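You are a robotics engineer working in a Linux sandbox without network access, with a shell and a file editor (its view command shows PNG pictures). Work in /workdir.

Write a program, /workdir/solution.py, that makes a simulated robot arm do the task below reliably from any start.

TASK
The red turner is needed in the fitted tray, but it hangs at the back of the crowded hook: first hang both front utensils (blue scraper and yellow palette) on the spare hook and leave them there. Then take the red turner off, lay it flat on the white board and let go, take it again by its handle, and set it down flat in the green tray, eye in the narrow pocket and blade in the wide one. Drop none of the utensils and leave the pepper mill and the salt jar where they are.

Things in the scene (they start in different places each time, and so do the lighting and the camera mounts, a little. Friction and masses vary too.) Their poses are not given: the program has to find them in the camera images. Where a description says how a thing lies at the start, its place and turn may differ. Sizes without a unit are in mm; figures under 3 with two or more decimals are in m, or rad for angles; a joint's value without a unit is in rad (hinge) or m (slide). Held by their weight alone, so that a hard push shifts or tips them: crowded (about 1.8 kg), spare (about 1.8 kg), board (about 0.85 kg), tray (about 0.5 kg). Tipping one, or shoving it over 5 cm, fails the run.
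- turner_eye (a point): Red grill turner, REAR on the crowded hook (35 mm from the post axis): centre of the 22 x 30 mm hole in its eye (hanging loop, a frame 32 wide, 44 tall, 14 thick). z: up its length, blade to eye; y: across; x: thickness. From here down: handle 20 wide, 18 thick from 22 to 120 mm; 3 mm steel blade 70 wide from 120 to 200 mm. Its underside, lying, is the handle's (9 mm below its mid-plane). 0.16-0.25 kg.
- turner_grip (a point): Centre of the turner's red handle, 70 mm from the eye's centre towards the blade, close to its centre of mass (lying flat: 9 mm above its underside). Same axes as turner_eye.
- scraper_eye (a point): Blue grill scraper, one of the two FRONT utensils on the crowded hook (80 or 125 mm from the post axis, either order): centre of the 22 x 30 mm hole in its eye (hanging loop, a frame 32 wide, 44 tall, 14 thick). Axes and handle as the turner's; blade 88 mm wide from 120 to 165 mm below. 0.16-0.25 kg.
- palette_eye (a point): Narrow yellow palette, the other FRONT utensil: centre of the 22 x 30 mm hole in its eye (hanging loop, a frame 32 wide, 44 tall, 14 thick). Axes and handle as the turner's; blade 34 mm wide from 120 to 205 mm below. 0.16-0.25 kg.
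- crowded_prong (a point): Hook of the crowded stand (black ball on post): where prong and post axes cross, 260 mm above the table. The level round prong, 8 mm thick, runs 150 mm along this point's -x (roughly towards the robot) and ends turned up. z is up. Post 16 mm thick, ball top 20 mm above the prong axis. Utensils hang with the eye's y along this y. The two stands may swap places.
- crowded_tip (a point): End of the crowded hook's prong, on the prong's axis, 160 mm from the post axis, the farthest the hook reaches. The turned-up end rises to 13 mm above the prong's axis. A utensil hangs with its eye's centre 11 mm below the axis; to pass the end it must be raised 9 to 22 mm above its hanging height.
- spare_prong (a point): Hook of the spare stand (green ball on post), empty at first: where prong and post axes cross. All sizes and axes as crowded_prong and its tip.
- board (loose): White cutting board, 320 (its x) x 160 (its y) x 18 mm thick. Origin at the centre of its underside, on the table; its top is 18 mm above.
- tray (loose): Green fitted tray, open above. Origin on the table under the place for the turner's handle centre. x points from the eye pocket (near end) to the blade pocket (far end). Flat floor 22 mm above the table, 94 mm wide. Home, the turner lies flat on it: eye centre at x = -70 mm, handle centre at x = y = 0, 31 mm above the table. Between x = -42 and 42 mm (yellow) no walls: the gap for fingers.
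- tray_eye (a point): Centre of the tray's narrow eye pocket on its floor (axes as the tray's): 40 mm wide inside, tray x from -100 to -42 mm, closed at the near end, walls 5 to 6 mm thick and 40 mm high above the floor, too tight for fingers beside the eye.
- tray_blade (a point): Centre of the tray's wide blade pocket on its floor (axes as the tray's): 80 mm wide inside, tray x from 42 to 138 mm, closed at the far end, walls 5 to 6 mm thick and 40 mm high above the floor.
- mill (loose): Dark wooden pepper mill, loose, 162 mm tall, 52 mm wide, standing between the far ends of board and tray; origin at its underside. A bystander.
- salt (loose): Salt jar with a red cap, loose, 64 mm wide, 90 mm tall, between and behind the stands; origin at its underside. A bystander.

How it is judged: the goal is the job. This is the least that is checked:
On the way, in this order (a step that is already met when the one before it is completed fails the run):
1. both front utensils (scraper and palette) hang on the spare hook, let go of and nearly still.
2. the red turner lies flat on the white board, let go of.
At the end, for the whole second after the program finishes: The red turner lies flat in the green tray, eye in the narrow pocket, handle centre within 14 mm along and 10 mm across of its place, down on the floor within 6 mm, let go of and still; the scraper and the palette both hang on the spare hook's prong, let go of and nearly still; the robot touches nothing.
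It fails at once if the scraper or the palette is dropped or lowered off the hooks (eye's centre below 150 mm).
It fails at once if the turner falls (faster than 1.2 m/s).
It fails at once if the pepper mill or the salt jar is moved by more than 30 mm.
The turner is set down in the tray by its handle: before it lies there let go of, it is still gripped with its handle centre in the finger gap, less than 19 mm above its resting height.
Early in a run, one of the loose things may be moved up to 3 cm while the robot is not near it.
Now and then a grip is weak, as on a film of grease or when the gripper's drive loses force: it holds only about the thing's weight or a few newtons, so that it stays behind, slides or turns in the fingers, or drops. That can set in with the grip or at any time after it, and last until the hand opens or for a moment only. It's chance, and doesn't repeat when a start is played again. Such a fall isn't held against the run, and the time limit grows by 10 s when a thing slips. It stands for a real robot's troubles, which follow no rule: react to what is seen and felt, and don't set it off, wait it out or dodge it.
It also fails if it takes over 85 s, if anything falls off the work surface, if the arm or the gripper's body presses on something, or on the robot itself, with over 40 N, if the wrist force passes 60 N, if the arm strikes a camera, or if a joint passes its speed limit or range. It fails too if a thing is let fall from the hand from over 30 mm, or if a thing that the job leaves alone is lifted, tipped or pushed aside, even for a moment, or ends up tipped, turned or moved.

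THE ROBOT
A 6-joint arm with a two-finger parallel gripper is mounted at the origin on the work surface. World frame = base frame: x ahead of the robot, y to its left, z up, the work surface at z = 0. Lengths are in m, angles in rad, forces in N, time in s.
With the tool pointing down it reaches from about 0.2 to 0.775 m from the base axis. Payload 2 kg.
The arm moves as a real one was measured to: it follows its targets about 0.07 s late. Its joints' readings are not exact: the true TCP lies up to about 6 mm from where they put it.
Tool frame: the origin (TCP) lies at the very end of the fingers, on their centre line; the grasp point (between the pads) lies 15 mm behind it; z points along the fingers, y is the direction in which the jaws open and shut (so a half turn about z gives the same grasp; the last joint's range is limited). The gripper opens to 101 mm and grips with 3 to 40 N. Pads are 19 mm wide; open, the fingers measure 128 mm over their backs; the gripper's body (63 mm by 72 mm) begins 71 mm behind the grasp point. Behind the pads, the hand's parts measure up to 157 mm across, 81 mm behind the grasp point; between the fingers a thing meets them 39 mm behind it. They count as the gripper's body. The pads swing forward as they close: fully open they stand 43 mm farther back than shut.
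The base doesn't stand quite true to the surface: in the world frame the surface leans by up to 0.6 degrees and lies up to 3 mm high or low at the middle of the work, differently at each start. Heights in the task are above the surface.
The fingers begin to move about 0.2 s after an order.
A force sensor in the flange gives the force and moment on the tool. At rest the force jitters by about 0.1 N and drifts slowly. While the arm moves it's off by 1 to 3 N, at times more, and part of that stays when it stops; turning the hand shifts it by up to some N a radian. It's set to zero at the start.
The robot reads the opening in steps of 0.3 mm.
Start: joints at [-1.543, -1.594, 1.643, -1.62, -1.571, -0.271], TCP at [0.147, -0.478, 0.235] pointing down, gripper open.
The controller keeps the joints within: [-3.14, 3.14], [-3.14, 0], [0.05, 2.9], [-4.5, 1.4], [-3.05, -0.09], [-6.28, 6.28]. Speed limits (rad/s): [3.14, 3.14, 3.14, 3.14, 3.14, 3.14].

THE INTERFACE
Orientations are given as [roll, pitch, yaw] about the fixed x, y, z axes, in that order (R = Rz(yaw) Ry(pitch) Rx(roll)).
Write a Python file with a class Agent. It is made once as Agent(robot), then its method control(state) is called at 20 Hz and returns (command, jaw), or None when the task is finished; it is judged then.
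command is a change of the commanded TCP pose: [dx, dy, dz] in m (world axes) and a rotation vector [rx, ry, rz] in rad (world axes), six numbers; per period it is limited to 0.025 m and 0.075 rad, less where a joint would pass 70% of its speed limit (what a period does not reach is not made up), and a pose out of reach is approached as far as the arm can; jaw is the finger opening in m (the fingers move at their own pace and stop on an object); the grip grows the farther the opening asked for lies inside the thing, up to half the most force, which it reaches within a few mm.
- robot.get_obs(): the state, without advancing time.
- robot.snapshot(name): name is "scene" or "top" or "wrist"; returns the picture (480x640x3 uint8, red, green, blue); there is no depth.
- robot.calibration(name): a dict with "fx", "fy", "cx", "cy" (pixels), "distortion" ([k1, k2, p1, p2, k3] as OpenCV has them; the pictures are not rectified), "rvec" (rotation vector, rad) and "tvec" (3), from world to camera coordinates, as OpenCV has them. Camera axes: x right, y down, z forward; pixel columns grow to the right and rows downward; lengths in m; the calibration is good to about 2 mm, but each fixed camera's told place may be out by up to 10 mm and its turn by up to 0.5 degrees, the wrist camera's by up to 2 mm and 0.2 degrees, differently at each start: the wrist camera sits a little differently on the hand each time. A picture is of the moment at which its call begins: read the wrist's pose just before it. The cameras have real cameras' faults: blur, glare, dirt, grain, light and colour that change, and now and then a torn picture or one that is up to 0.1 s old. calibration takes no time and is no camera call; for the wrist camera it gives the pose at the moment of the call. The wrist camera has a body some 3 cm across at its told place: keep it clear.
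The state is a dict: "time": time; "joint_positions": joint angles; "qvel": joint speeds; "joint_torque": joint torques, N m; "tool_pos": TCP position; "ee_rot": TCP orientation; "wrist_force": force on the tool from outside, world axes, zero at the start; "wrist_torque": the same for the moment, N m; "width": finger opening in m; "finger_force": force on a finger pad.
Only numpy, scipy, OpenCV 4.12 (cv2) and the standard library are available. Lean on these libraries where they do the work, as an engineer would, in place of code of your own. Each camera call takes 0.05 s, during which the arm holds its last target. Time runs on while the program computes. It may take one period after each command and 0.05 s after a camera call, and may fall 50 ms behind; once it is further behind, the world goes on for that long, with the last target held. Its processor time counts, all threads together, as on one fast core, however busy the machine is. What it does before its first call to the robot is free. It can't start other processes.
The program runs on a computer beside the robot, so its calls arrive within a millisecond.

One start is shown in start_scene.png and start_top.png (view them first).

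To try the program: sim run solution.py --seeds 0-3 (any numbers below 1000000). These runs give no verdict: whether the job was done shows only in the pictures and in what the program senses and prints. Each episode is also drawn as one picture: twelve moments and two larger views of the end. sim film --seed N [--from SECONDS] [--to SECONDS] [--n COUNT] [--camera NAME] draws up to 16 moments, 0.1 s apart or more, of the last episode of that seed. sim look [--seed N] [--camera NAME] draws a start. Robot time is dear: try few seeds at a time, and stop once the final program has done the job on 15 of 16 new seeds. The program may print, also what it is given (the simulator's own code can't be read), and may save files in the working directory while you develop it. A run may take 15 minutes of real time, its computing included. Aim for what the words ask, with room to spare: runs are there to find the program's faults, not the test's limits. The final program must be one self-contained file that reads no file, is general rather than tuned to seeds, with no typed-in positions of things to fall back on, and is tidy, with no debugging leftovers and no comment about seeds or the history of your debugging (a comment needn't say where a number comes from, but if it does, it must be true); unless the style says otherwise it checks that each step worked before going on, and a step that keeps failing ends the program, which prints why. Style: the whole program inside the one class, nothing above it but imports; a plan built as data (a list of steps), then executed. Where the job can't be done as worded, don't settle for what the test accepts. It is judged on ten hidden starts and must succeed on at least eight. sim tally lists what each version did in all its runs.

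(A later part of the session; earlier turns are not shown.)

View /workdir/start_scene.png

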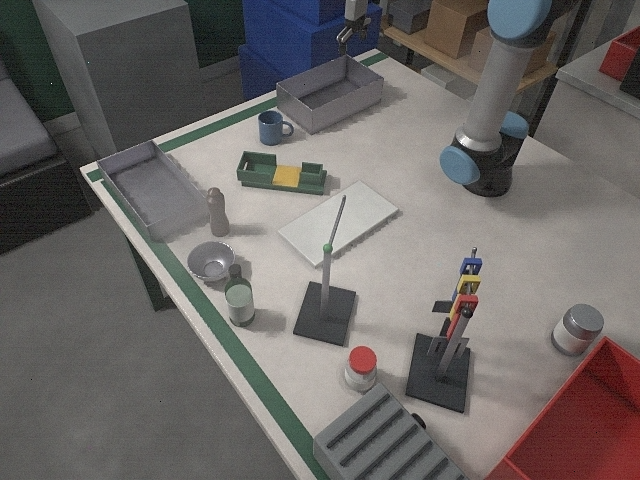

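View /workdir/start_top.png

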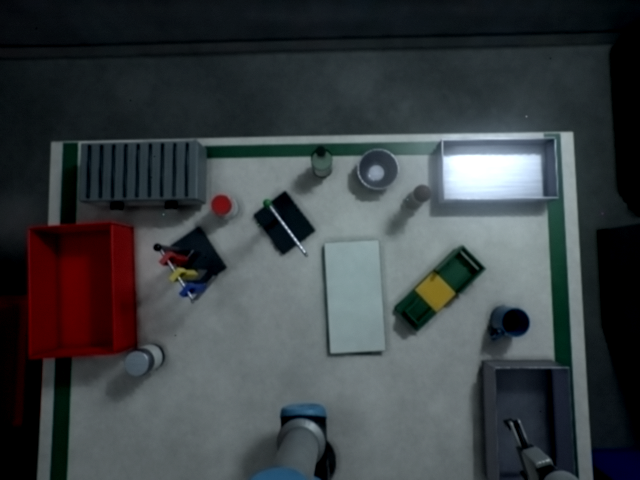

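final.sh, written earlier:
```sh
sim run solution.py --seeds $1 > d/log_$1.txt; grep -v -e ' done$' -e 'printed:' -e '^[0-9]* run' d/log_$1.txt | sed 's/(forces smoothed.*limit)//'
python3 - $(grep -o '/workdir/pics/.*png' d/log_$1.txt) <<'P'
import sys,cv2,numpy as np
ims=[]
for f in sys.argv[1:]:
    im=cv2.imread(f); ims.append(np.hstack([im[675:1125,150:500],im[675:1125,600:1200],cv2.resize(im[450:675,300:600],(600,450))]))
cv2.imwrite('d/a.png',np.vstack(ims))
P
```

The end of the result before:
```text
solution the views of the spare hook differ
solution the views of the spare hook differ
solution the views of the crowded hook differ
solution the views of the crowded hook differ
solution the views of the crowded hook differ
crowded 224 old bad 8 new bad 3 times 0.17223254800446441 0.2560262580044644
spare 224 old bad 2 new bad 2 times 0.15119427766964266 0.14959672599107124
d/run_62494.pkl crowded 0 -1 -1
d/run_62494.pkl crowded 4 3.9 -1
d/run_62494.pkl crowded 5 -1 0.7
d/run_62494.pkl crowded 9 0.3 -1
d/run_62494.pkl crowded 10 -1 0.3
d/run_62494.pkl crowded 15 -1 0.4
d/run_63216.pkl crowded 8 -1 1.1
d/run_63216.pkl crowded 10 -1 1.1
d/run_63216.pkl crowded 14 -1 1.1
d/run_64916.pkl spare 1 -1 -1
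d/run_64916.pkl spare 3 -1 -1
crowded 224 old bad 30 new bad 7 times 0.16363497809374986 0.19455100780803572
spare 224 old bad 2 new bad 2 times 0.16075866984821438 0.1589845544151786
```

```bash
cd /workdir && md5sum solution.py; awk 'length>120' solution.py; bash dev/final.sh 401; cp d/a.png d/b.png; bash dev/final.sh 500-503
```

View /workdir/d/b.png

View /workdir/d/a.png

```text
f07547e5b3b2a4038dda8dffcfa5936a  solution.py
seed 401: ran (61.51 s, 1.41 s of it while the program computed)
  peaks : {'wrist_N': 12.39, 'joint_speed': 0.52}
    the turner lies -0.4 mm along and 0.0 mm across from its place
seed 401 drawn, picture: /workdir/pics/film_90_401.png
seed 500: ran (61.58 s, 1.62 s of it while the program computed)
  peaks : {'wrist_N': 9.53, 'joint_speed': 0.58}
    the turner lies -1.1 mm along and 0.3 mm across from its place
seed 501: ran (65.73 s, 1.62 s of it while the program computed)
  peaks : {'wrist_N': 10.93, 'joint_speed': 0.51}
     25.9 s  take scraper failed: the scraper is slipping in the fingers
    the turner lies 0.1 mm along and 0.3 mm across from its place
seed 502: ran (63.17 s, 1.52 s of it while the program computed)
  peaks : {'wrist_N': 19.94, 'joint_speed': 0.56}
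    the turner lies -0.8 mm along and 0.1 mm across from its place
seed 503: ran (62.68 s, 1.52 s of it while the program computed)
  peaks : {'wrist_N': 19.81, 'joint_speed': 0.62}
    the turner lies -0.9 mm along and -0.6 mm across from its place
seed 500 drawn, picture: /workdir/pics/film_94_500.png
seed 501 drawn, picture: /workdir/pics/film_94_501.png
seed 502 drawn, picture: /workdir/pics/film_94_502.png
seed 503 drawn, picture: /workdir/pics/film_94_503.png
```

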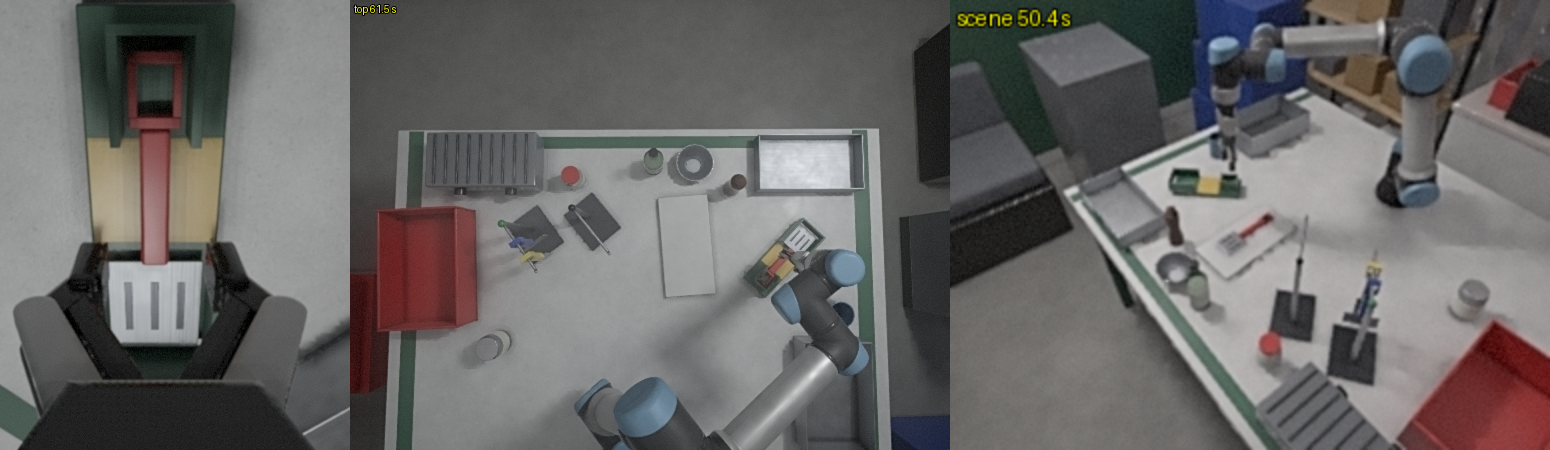

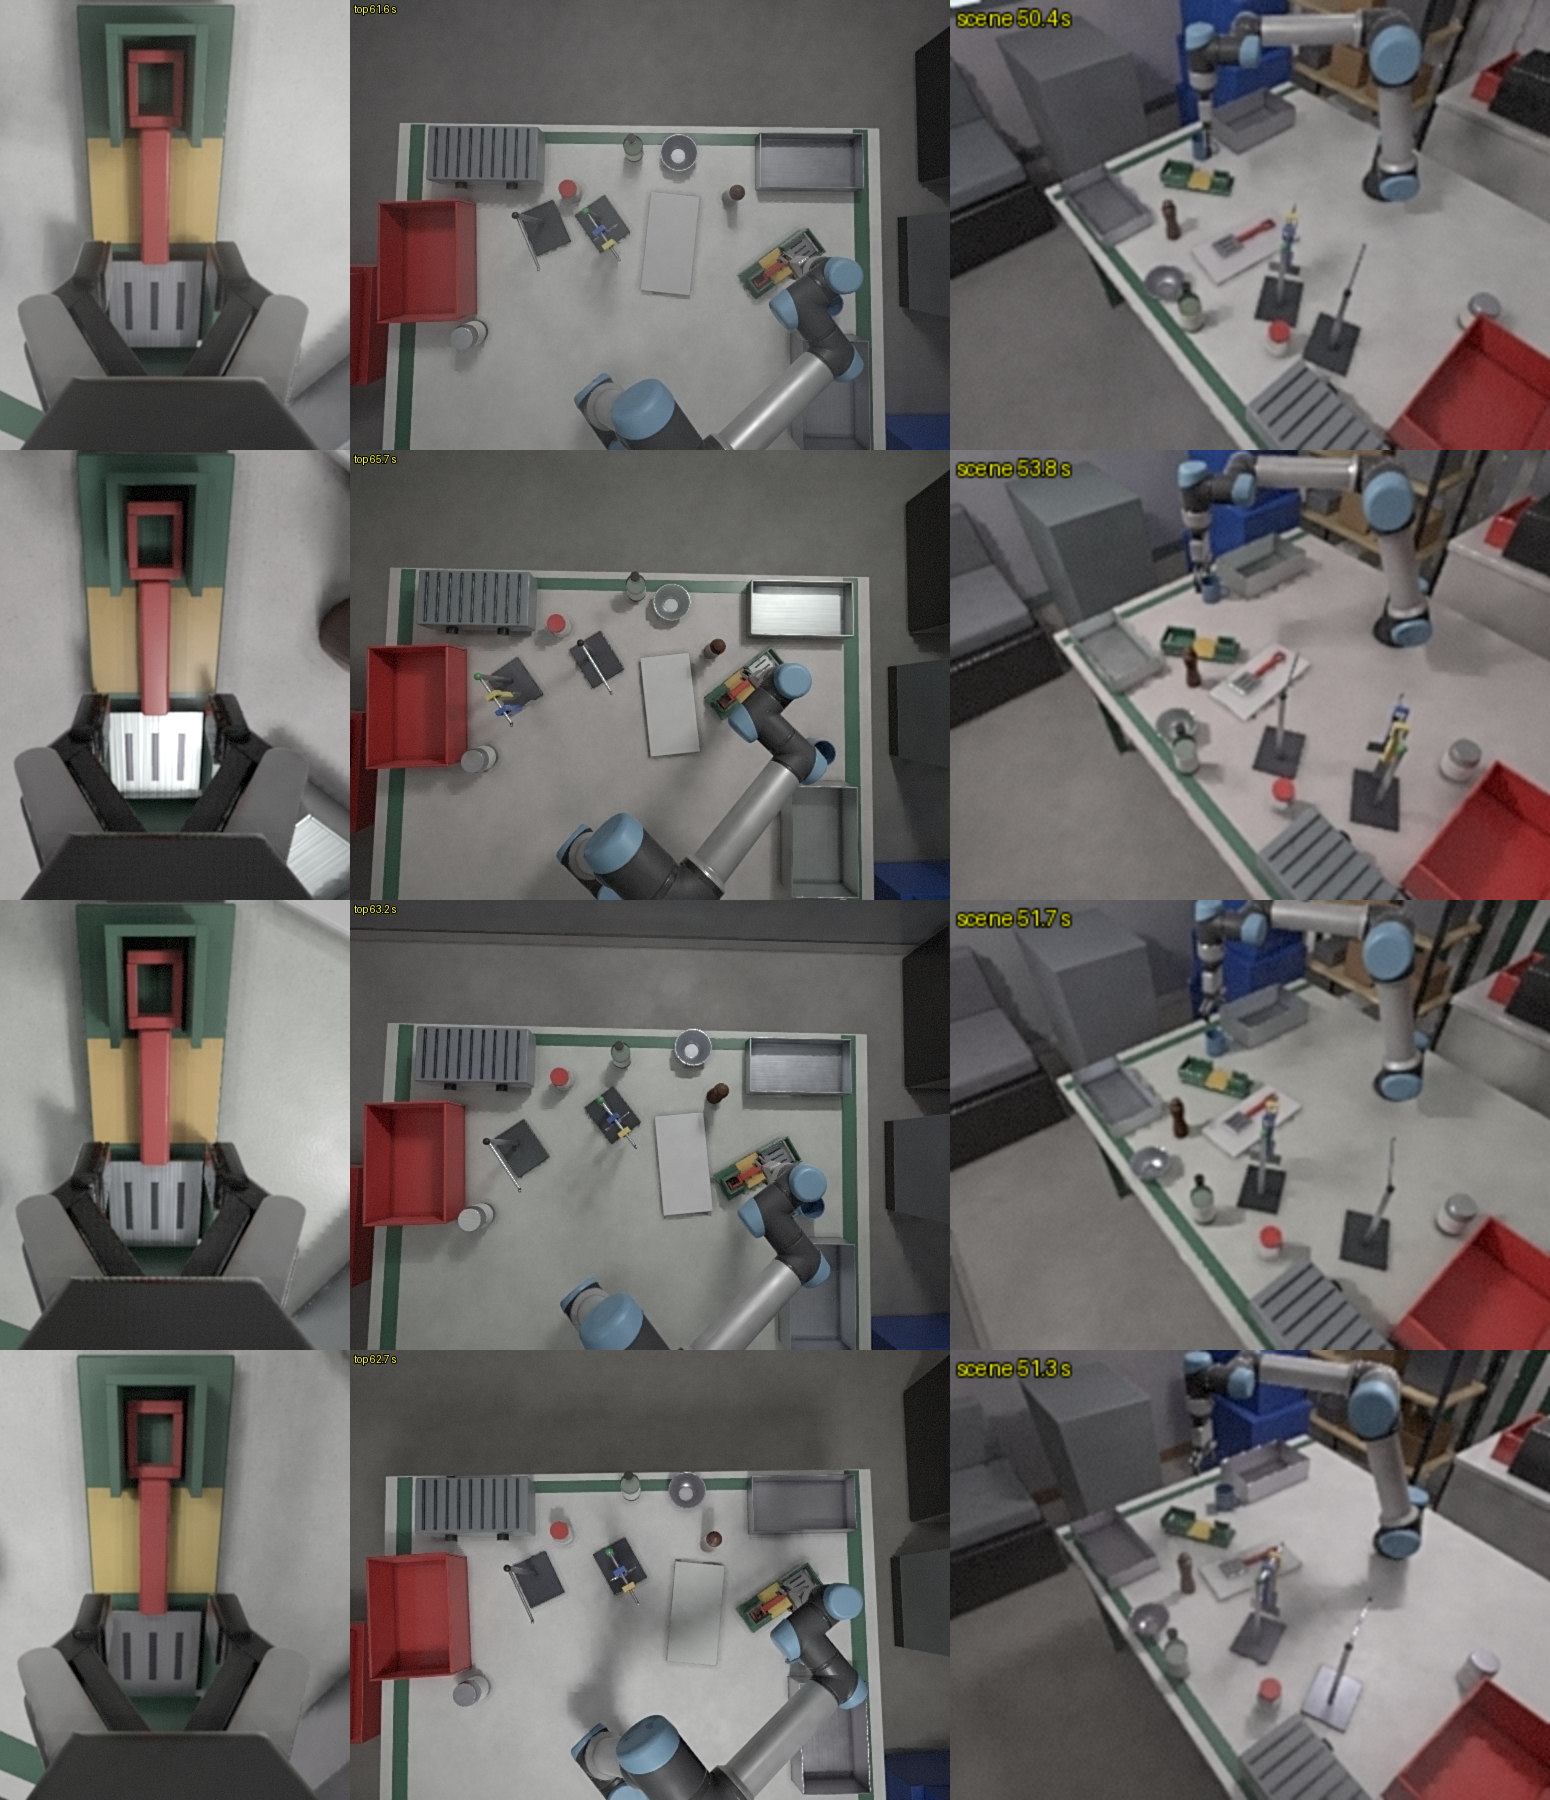

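```bash
cd /workdir && bash dev/final.sh 504-507
```

View /workdir/d/a.png

```text
seed 504: ran (66.63 s, 1.63 s of it while the program computed)
  peaks : {'wrist_N': 17.27, 'joint_speed': 0.55}
     25.5 s  take palette failed: the palette is slipping in the fingers
    the turner lies -1.0 mm along and 0.1 mm across from its place
seed 505: ran (61.46 s, 1.61 s of it while the program computed)
  peaks : {'wrist_N': 10.1, 'joint_speed': 0.58}
    the turner lies -0.9 mm along and 0.7 mm across from its place
seed 506: ran (60.97 s, 1.57 s of it while the program computed)
  peaks : {'wrist_N': 9.82, 'joint_speed': 0.55}
    the turner lies -0.9 mm along and 0.0 mm across from its place
seed 507: ran (63.02 s, 1.57 s of it while the program computed)
  peaks : {'wrist_N': 14.13, 'joint_speed': 0.56}
    the turner lies -0.5 mm along and -0.3 mm across from its place
seed 504 drawn, picture: /workdir/pics/film_98_504.png
seed 505 drawn, picture: /workdir/pics/film_98_505.png
seed 506 drawn, picture: /workdir/pics/film_98_506.png
seed 507 drawn, picture: /workdir/pics/film_98_507.png
```

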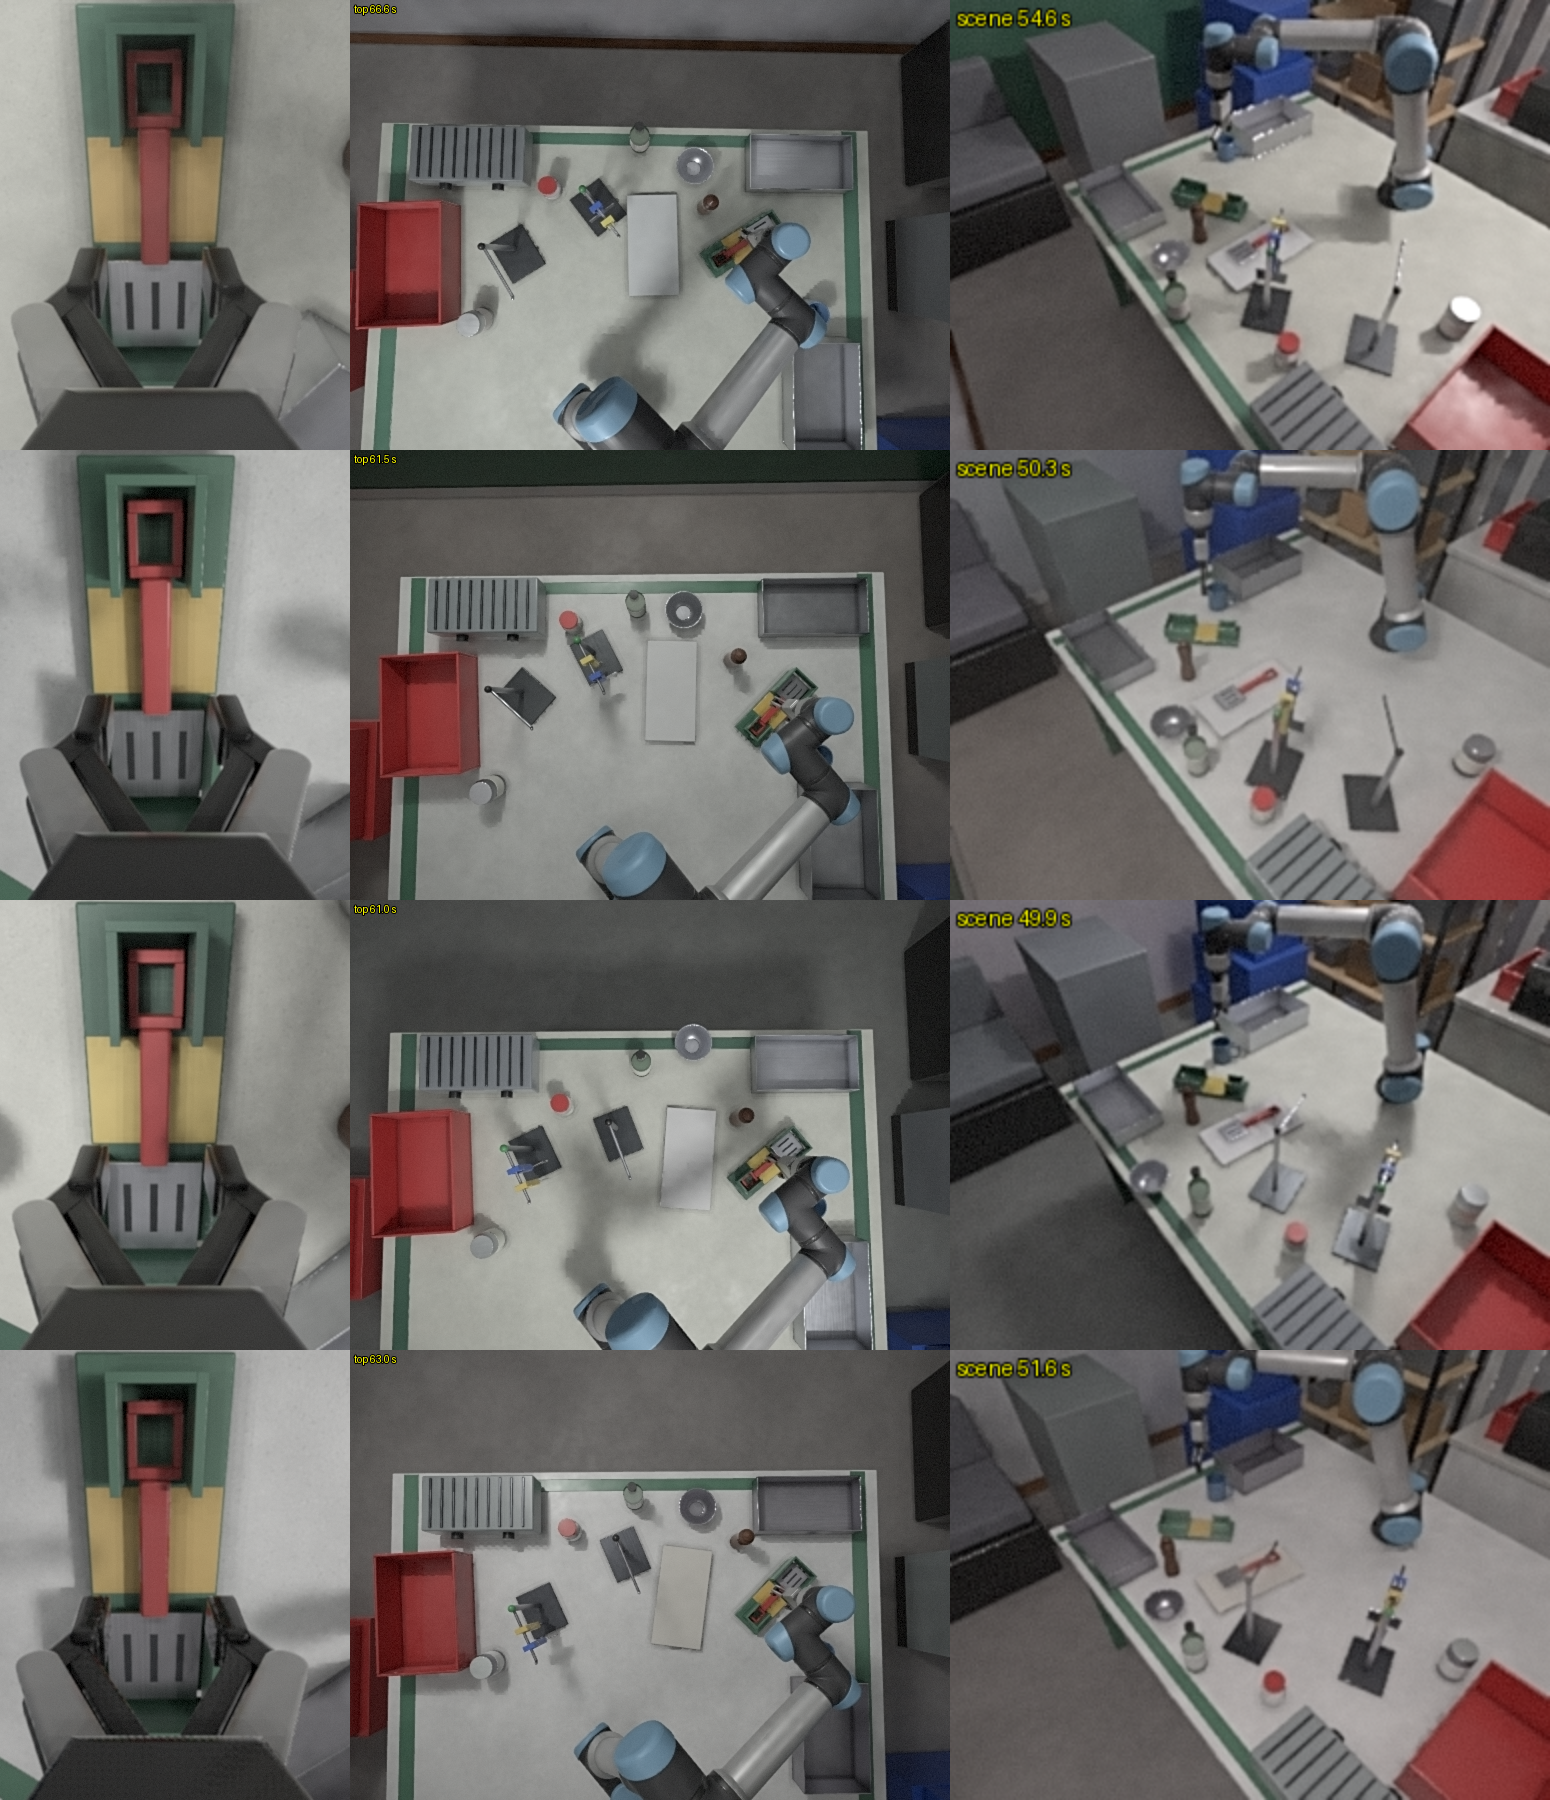

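```bash
cd /workdir && bash dev/final.sh 508-511
```

View /workdir/d/a.png

```text
seed 508: ran (60.51 s, 1.46 s of it while the program computed)
  peaks : {'wrist_N': 18.23, 'joint_speed': 0.54}
    the turner lies 0.1 mm along and 0.2 mm across from its place
seed 509: ran (63.42 s, 1.72 s of it while the program computed)
  peaks : {'wrist_N': 14.58, 'joint_speed': 0.6}
      5.2 s  measure_spare failed: the spare hook is not recognised
    the turner lies -0.9 mm along and -0.0 mm across from its place
seed 510: ran (65.53 s, 1.58 s of it while the program computed)
  peaks : {'wrist_N': 16.39, 'joint_speed': 0.52}
     31.3 s  hang scraper 0.108 failed: the scraper met the spare hook's end
    the turner lies -0.2 mm along and 0.4 mm across from its place
seed 511: ran (63.13 s, 1.52 s of it while the program computed)
  peaks : {'wrist_N': 10.25, 'joint_speed': 0.56}
    the turner lies -1.0 mm along and -0.1 mm across from its place
seed 508 drawn, picture: /workdir/pics/film_102_508.png
seed 509 drawn, picture: /workdir/pics/film_102_509.png
seed 510 drawn, picture: /workdir/pics/film_102_510.png
seed 511 drawn, picture: /workdir/pics/film_102_511.png
```

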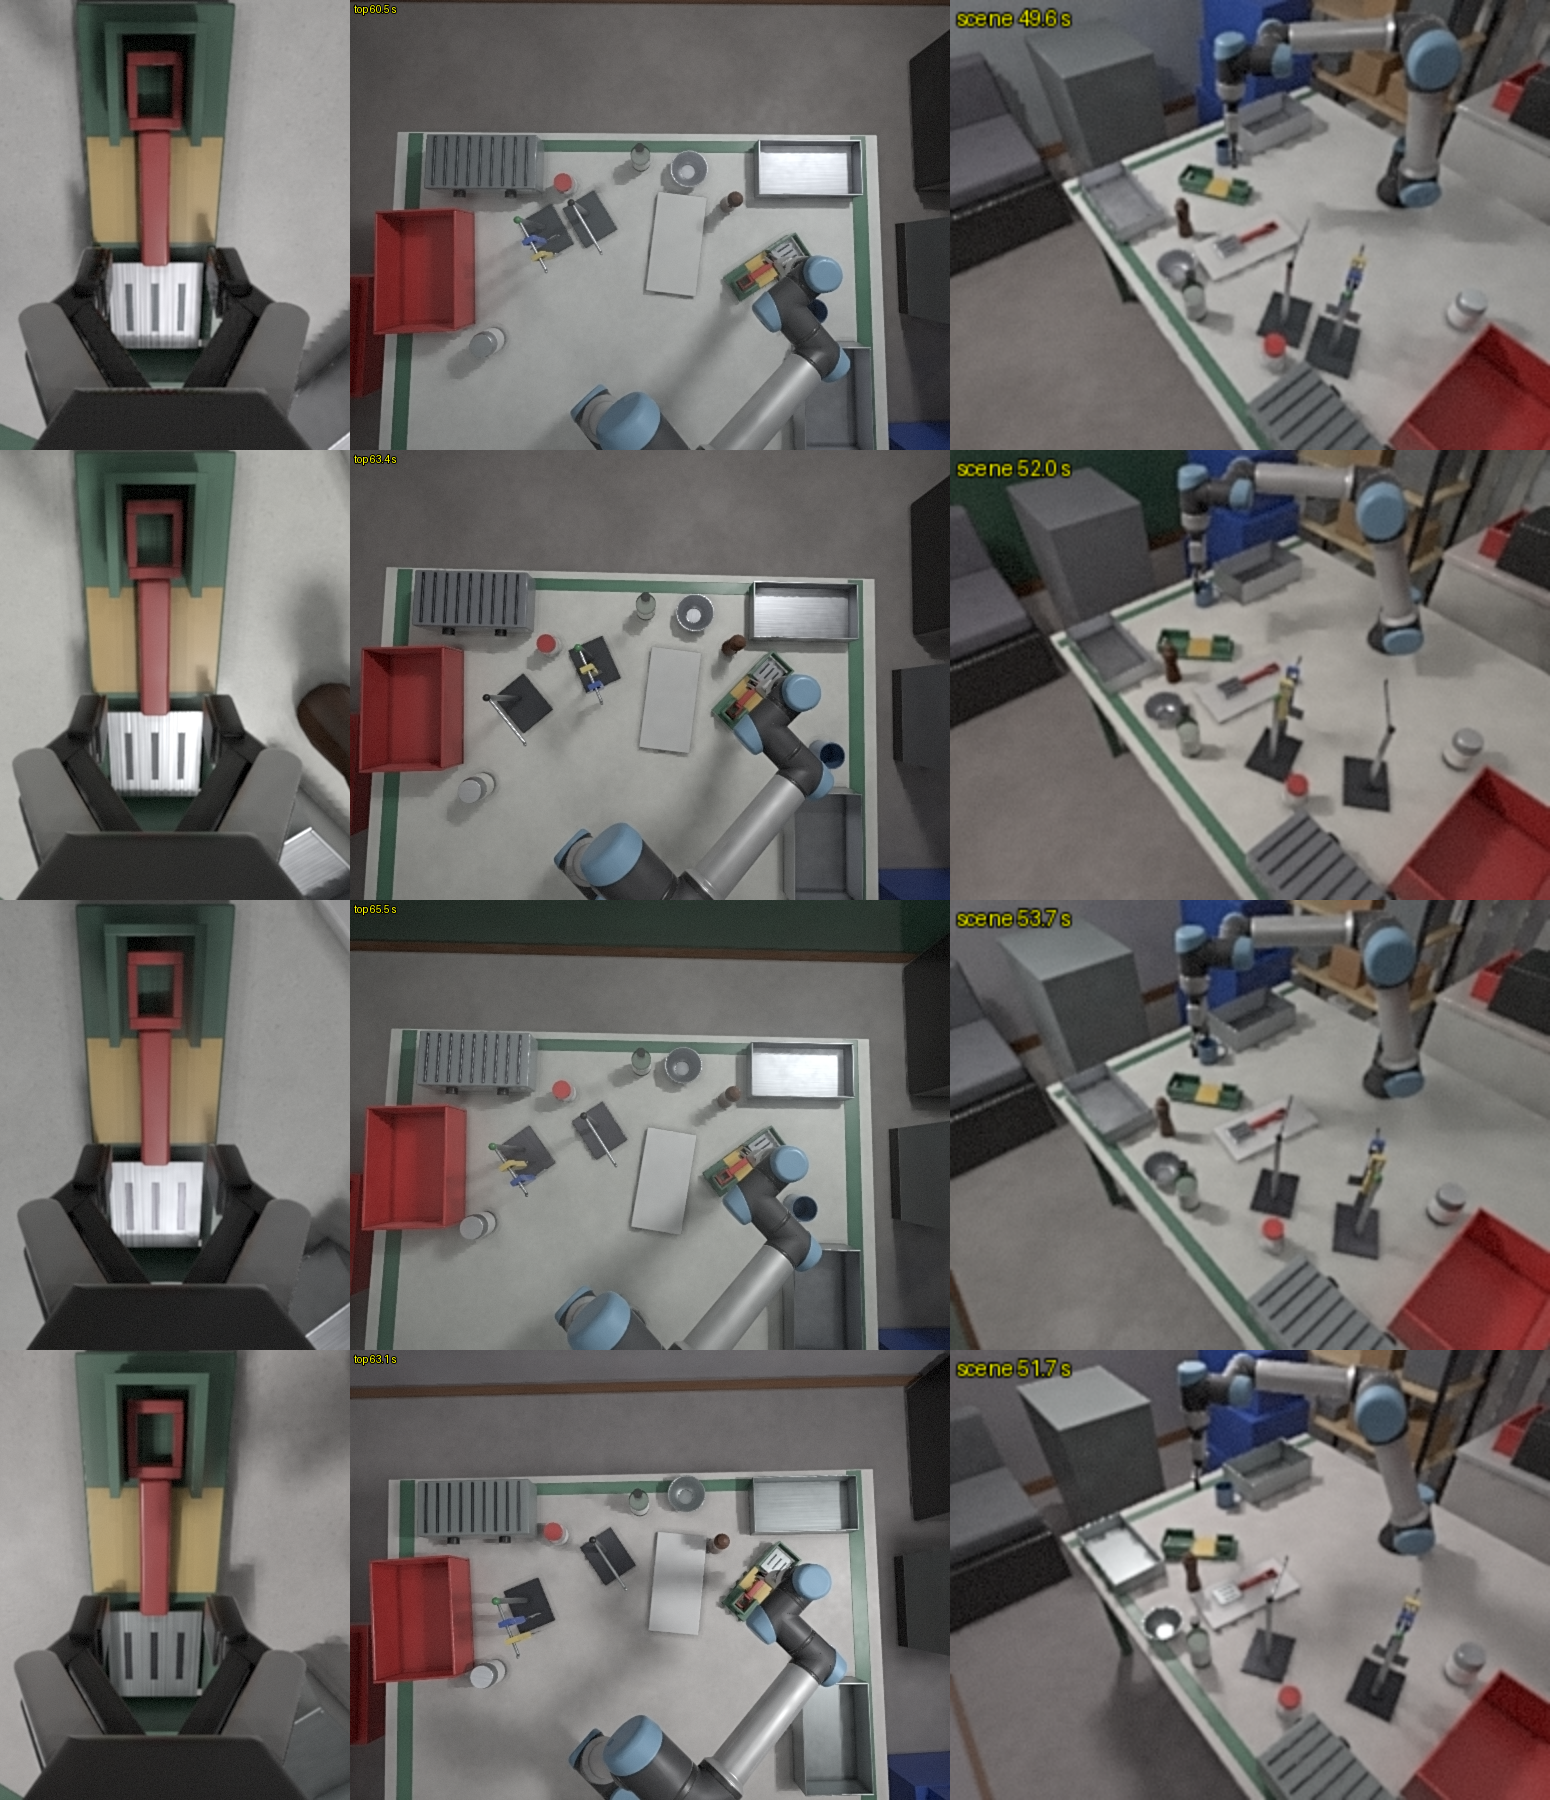

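```bash
cd /workdir && sim film --seed 510 --from 29 --to 31.4 --n 12 --camera wrist | tee d/f.txt; cp $(grep -o '/workdir/.*png' d/f.txt | head -1) d/b.png; bash dev/final.sh 512-515; sim tally | tail -3
```

View /workdir/d/b.png

View /workdir/d/a.png

```text
picture: /workdir/pics/part_7_510.png
seed 512: ran (64.55 s, 1.4 s of it while the program computed)
  peaks : {'wrist_N': 11.79, 'joint_speed': 0.55}
     24.7 s  take palette failed: the palette is slipping in the fingers
    the turner lies -0.5 mm along and -0.1 mm across from its place
seed 513: ran (40.21 s, 2.21 s of it while the program computed)
  peaks : {'wrist_N': 3.78, 'joint_speed': 0.59}
    the palette is not where it hung: measuring the crowded hook again
     26.2 s  take palette failed: the palette is not seen on the crowded hook
    the palette is not where it hung: measuring the crowded hook again
     30.3 s  take palette failed: the palette is not seen on the crowded hook
    the palette is not where it hung: measuring the crowded hook again
     34.5 s  take palette failed: the palette is not seen on the crowded hook
    the palette is not where it hung: measuring the crowded hook again
     38.8 s  take palette failed: the palette is not seen on the crowded hook
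    giving up after 4 tries: the palette is not seen on the crowded hook
seed 514: ran (68.17 s, 1.72 s of it while the program computed)
  peaks : {'wrist_N': 14.74, 'joint_speed': 0.56}
      5.4 s  measure_spare failed: the spare hook is not recognised
     28.1 s  take scraper failed: the scraper is slipping in the fingers
    the turner lies -0.9 mm along and -0.2 mm across from its place
seed 515: ran (66.9 s, 1.65 s of it while the program computed)
  peaks : {'wrist_N': 11.6, 'joint_speed': 0.6}
    the turner is not where it hung: measuring the crowded hook again
     39.2 s  take turner failed: the turner is not seen on the crowded hook
    the turner lies -1.3 mm along and -0.3 mm across from its place
seed 512 drawn, picture: /workdir/pics/film_106_512.png
seed 513 drawn, picture: /workdir/pics/film_106_513.png
seed 514 drawn, picture: /workdir/pics/film_106_514.png
seed 515 drawn, picture: /workdir/pics/film_106_515.png
version 12, solution.py: 8 runs, on seeds 200-207; peak wrist force 18 N, highest fall 6 mm, largest shift of a thing to be left alone 0 mm
version 13, solution.py: 5 runs, on seeds 203,400-403; peak wrist force 17 N, highest fall 5 mm, largest shift of a thing to be left alone 0 mm
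version 14, solution.py as it stands: 17 runs, on seeds 401,500-515; peak wrist force 20 N, highest fall 6 mm, largest shift of a thing to be left alone 0 mm
```

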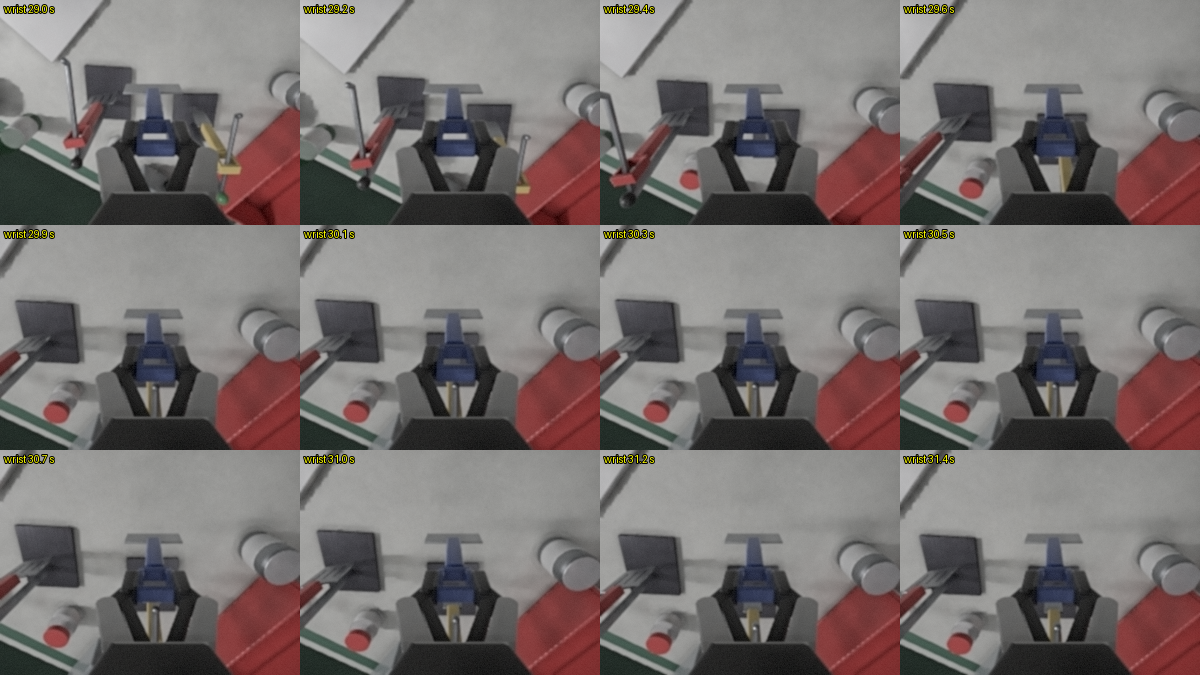

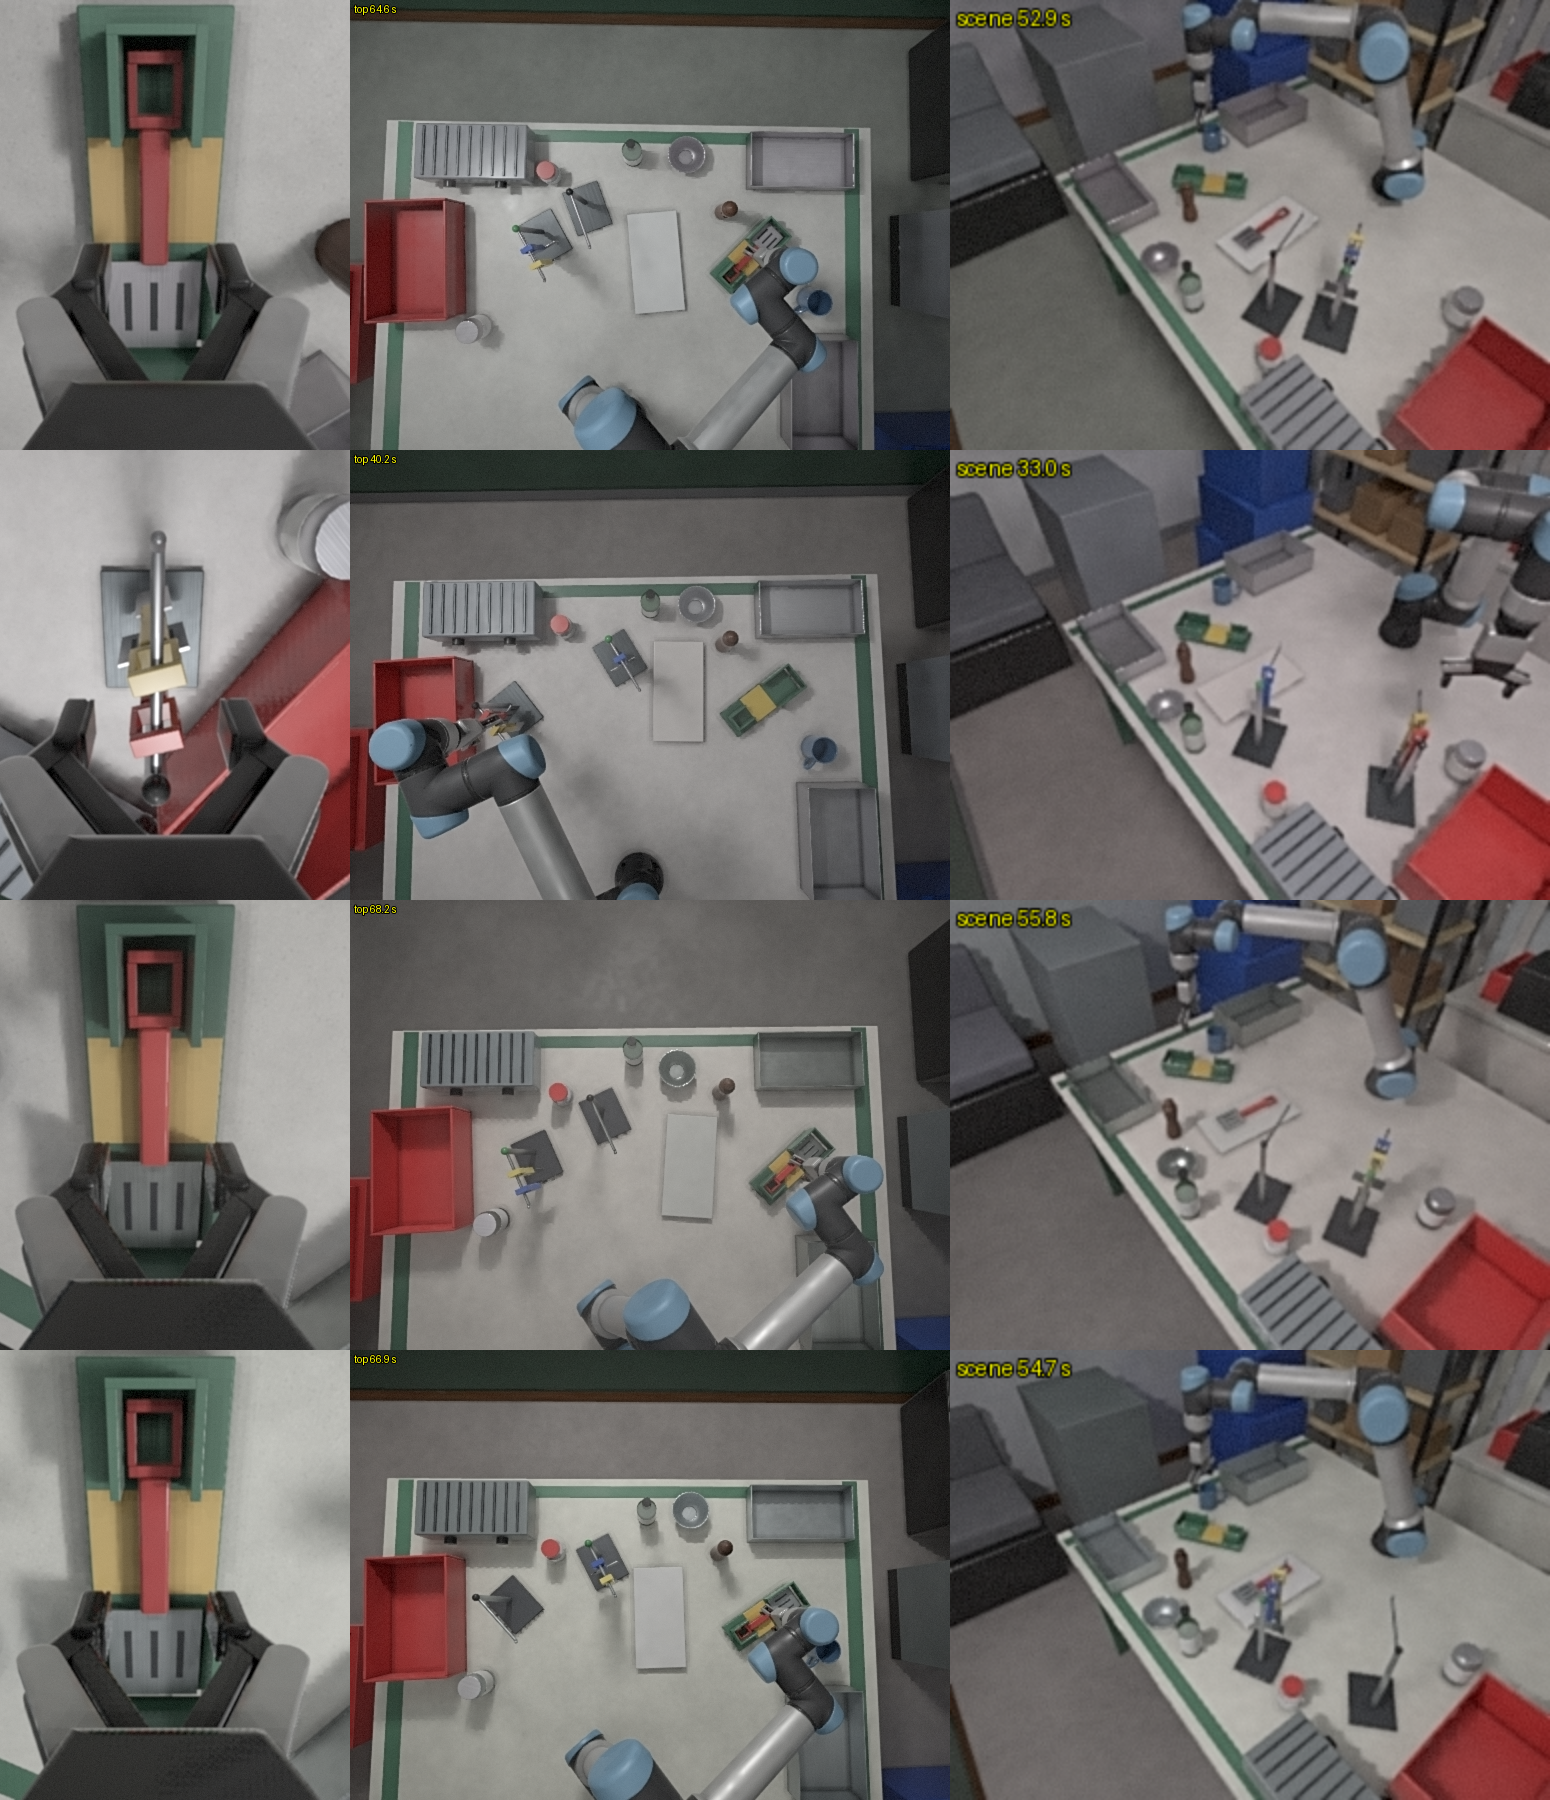

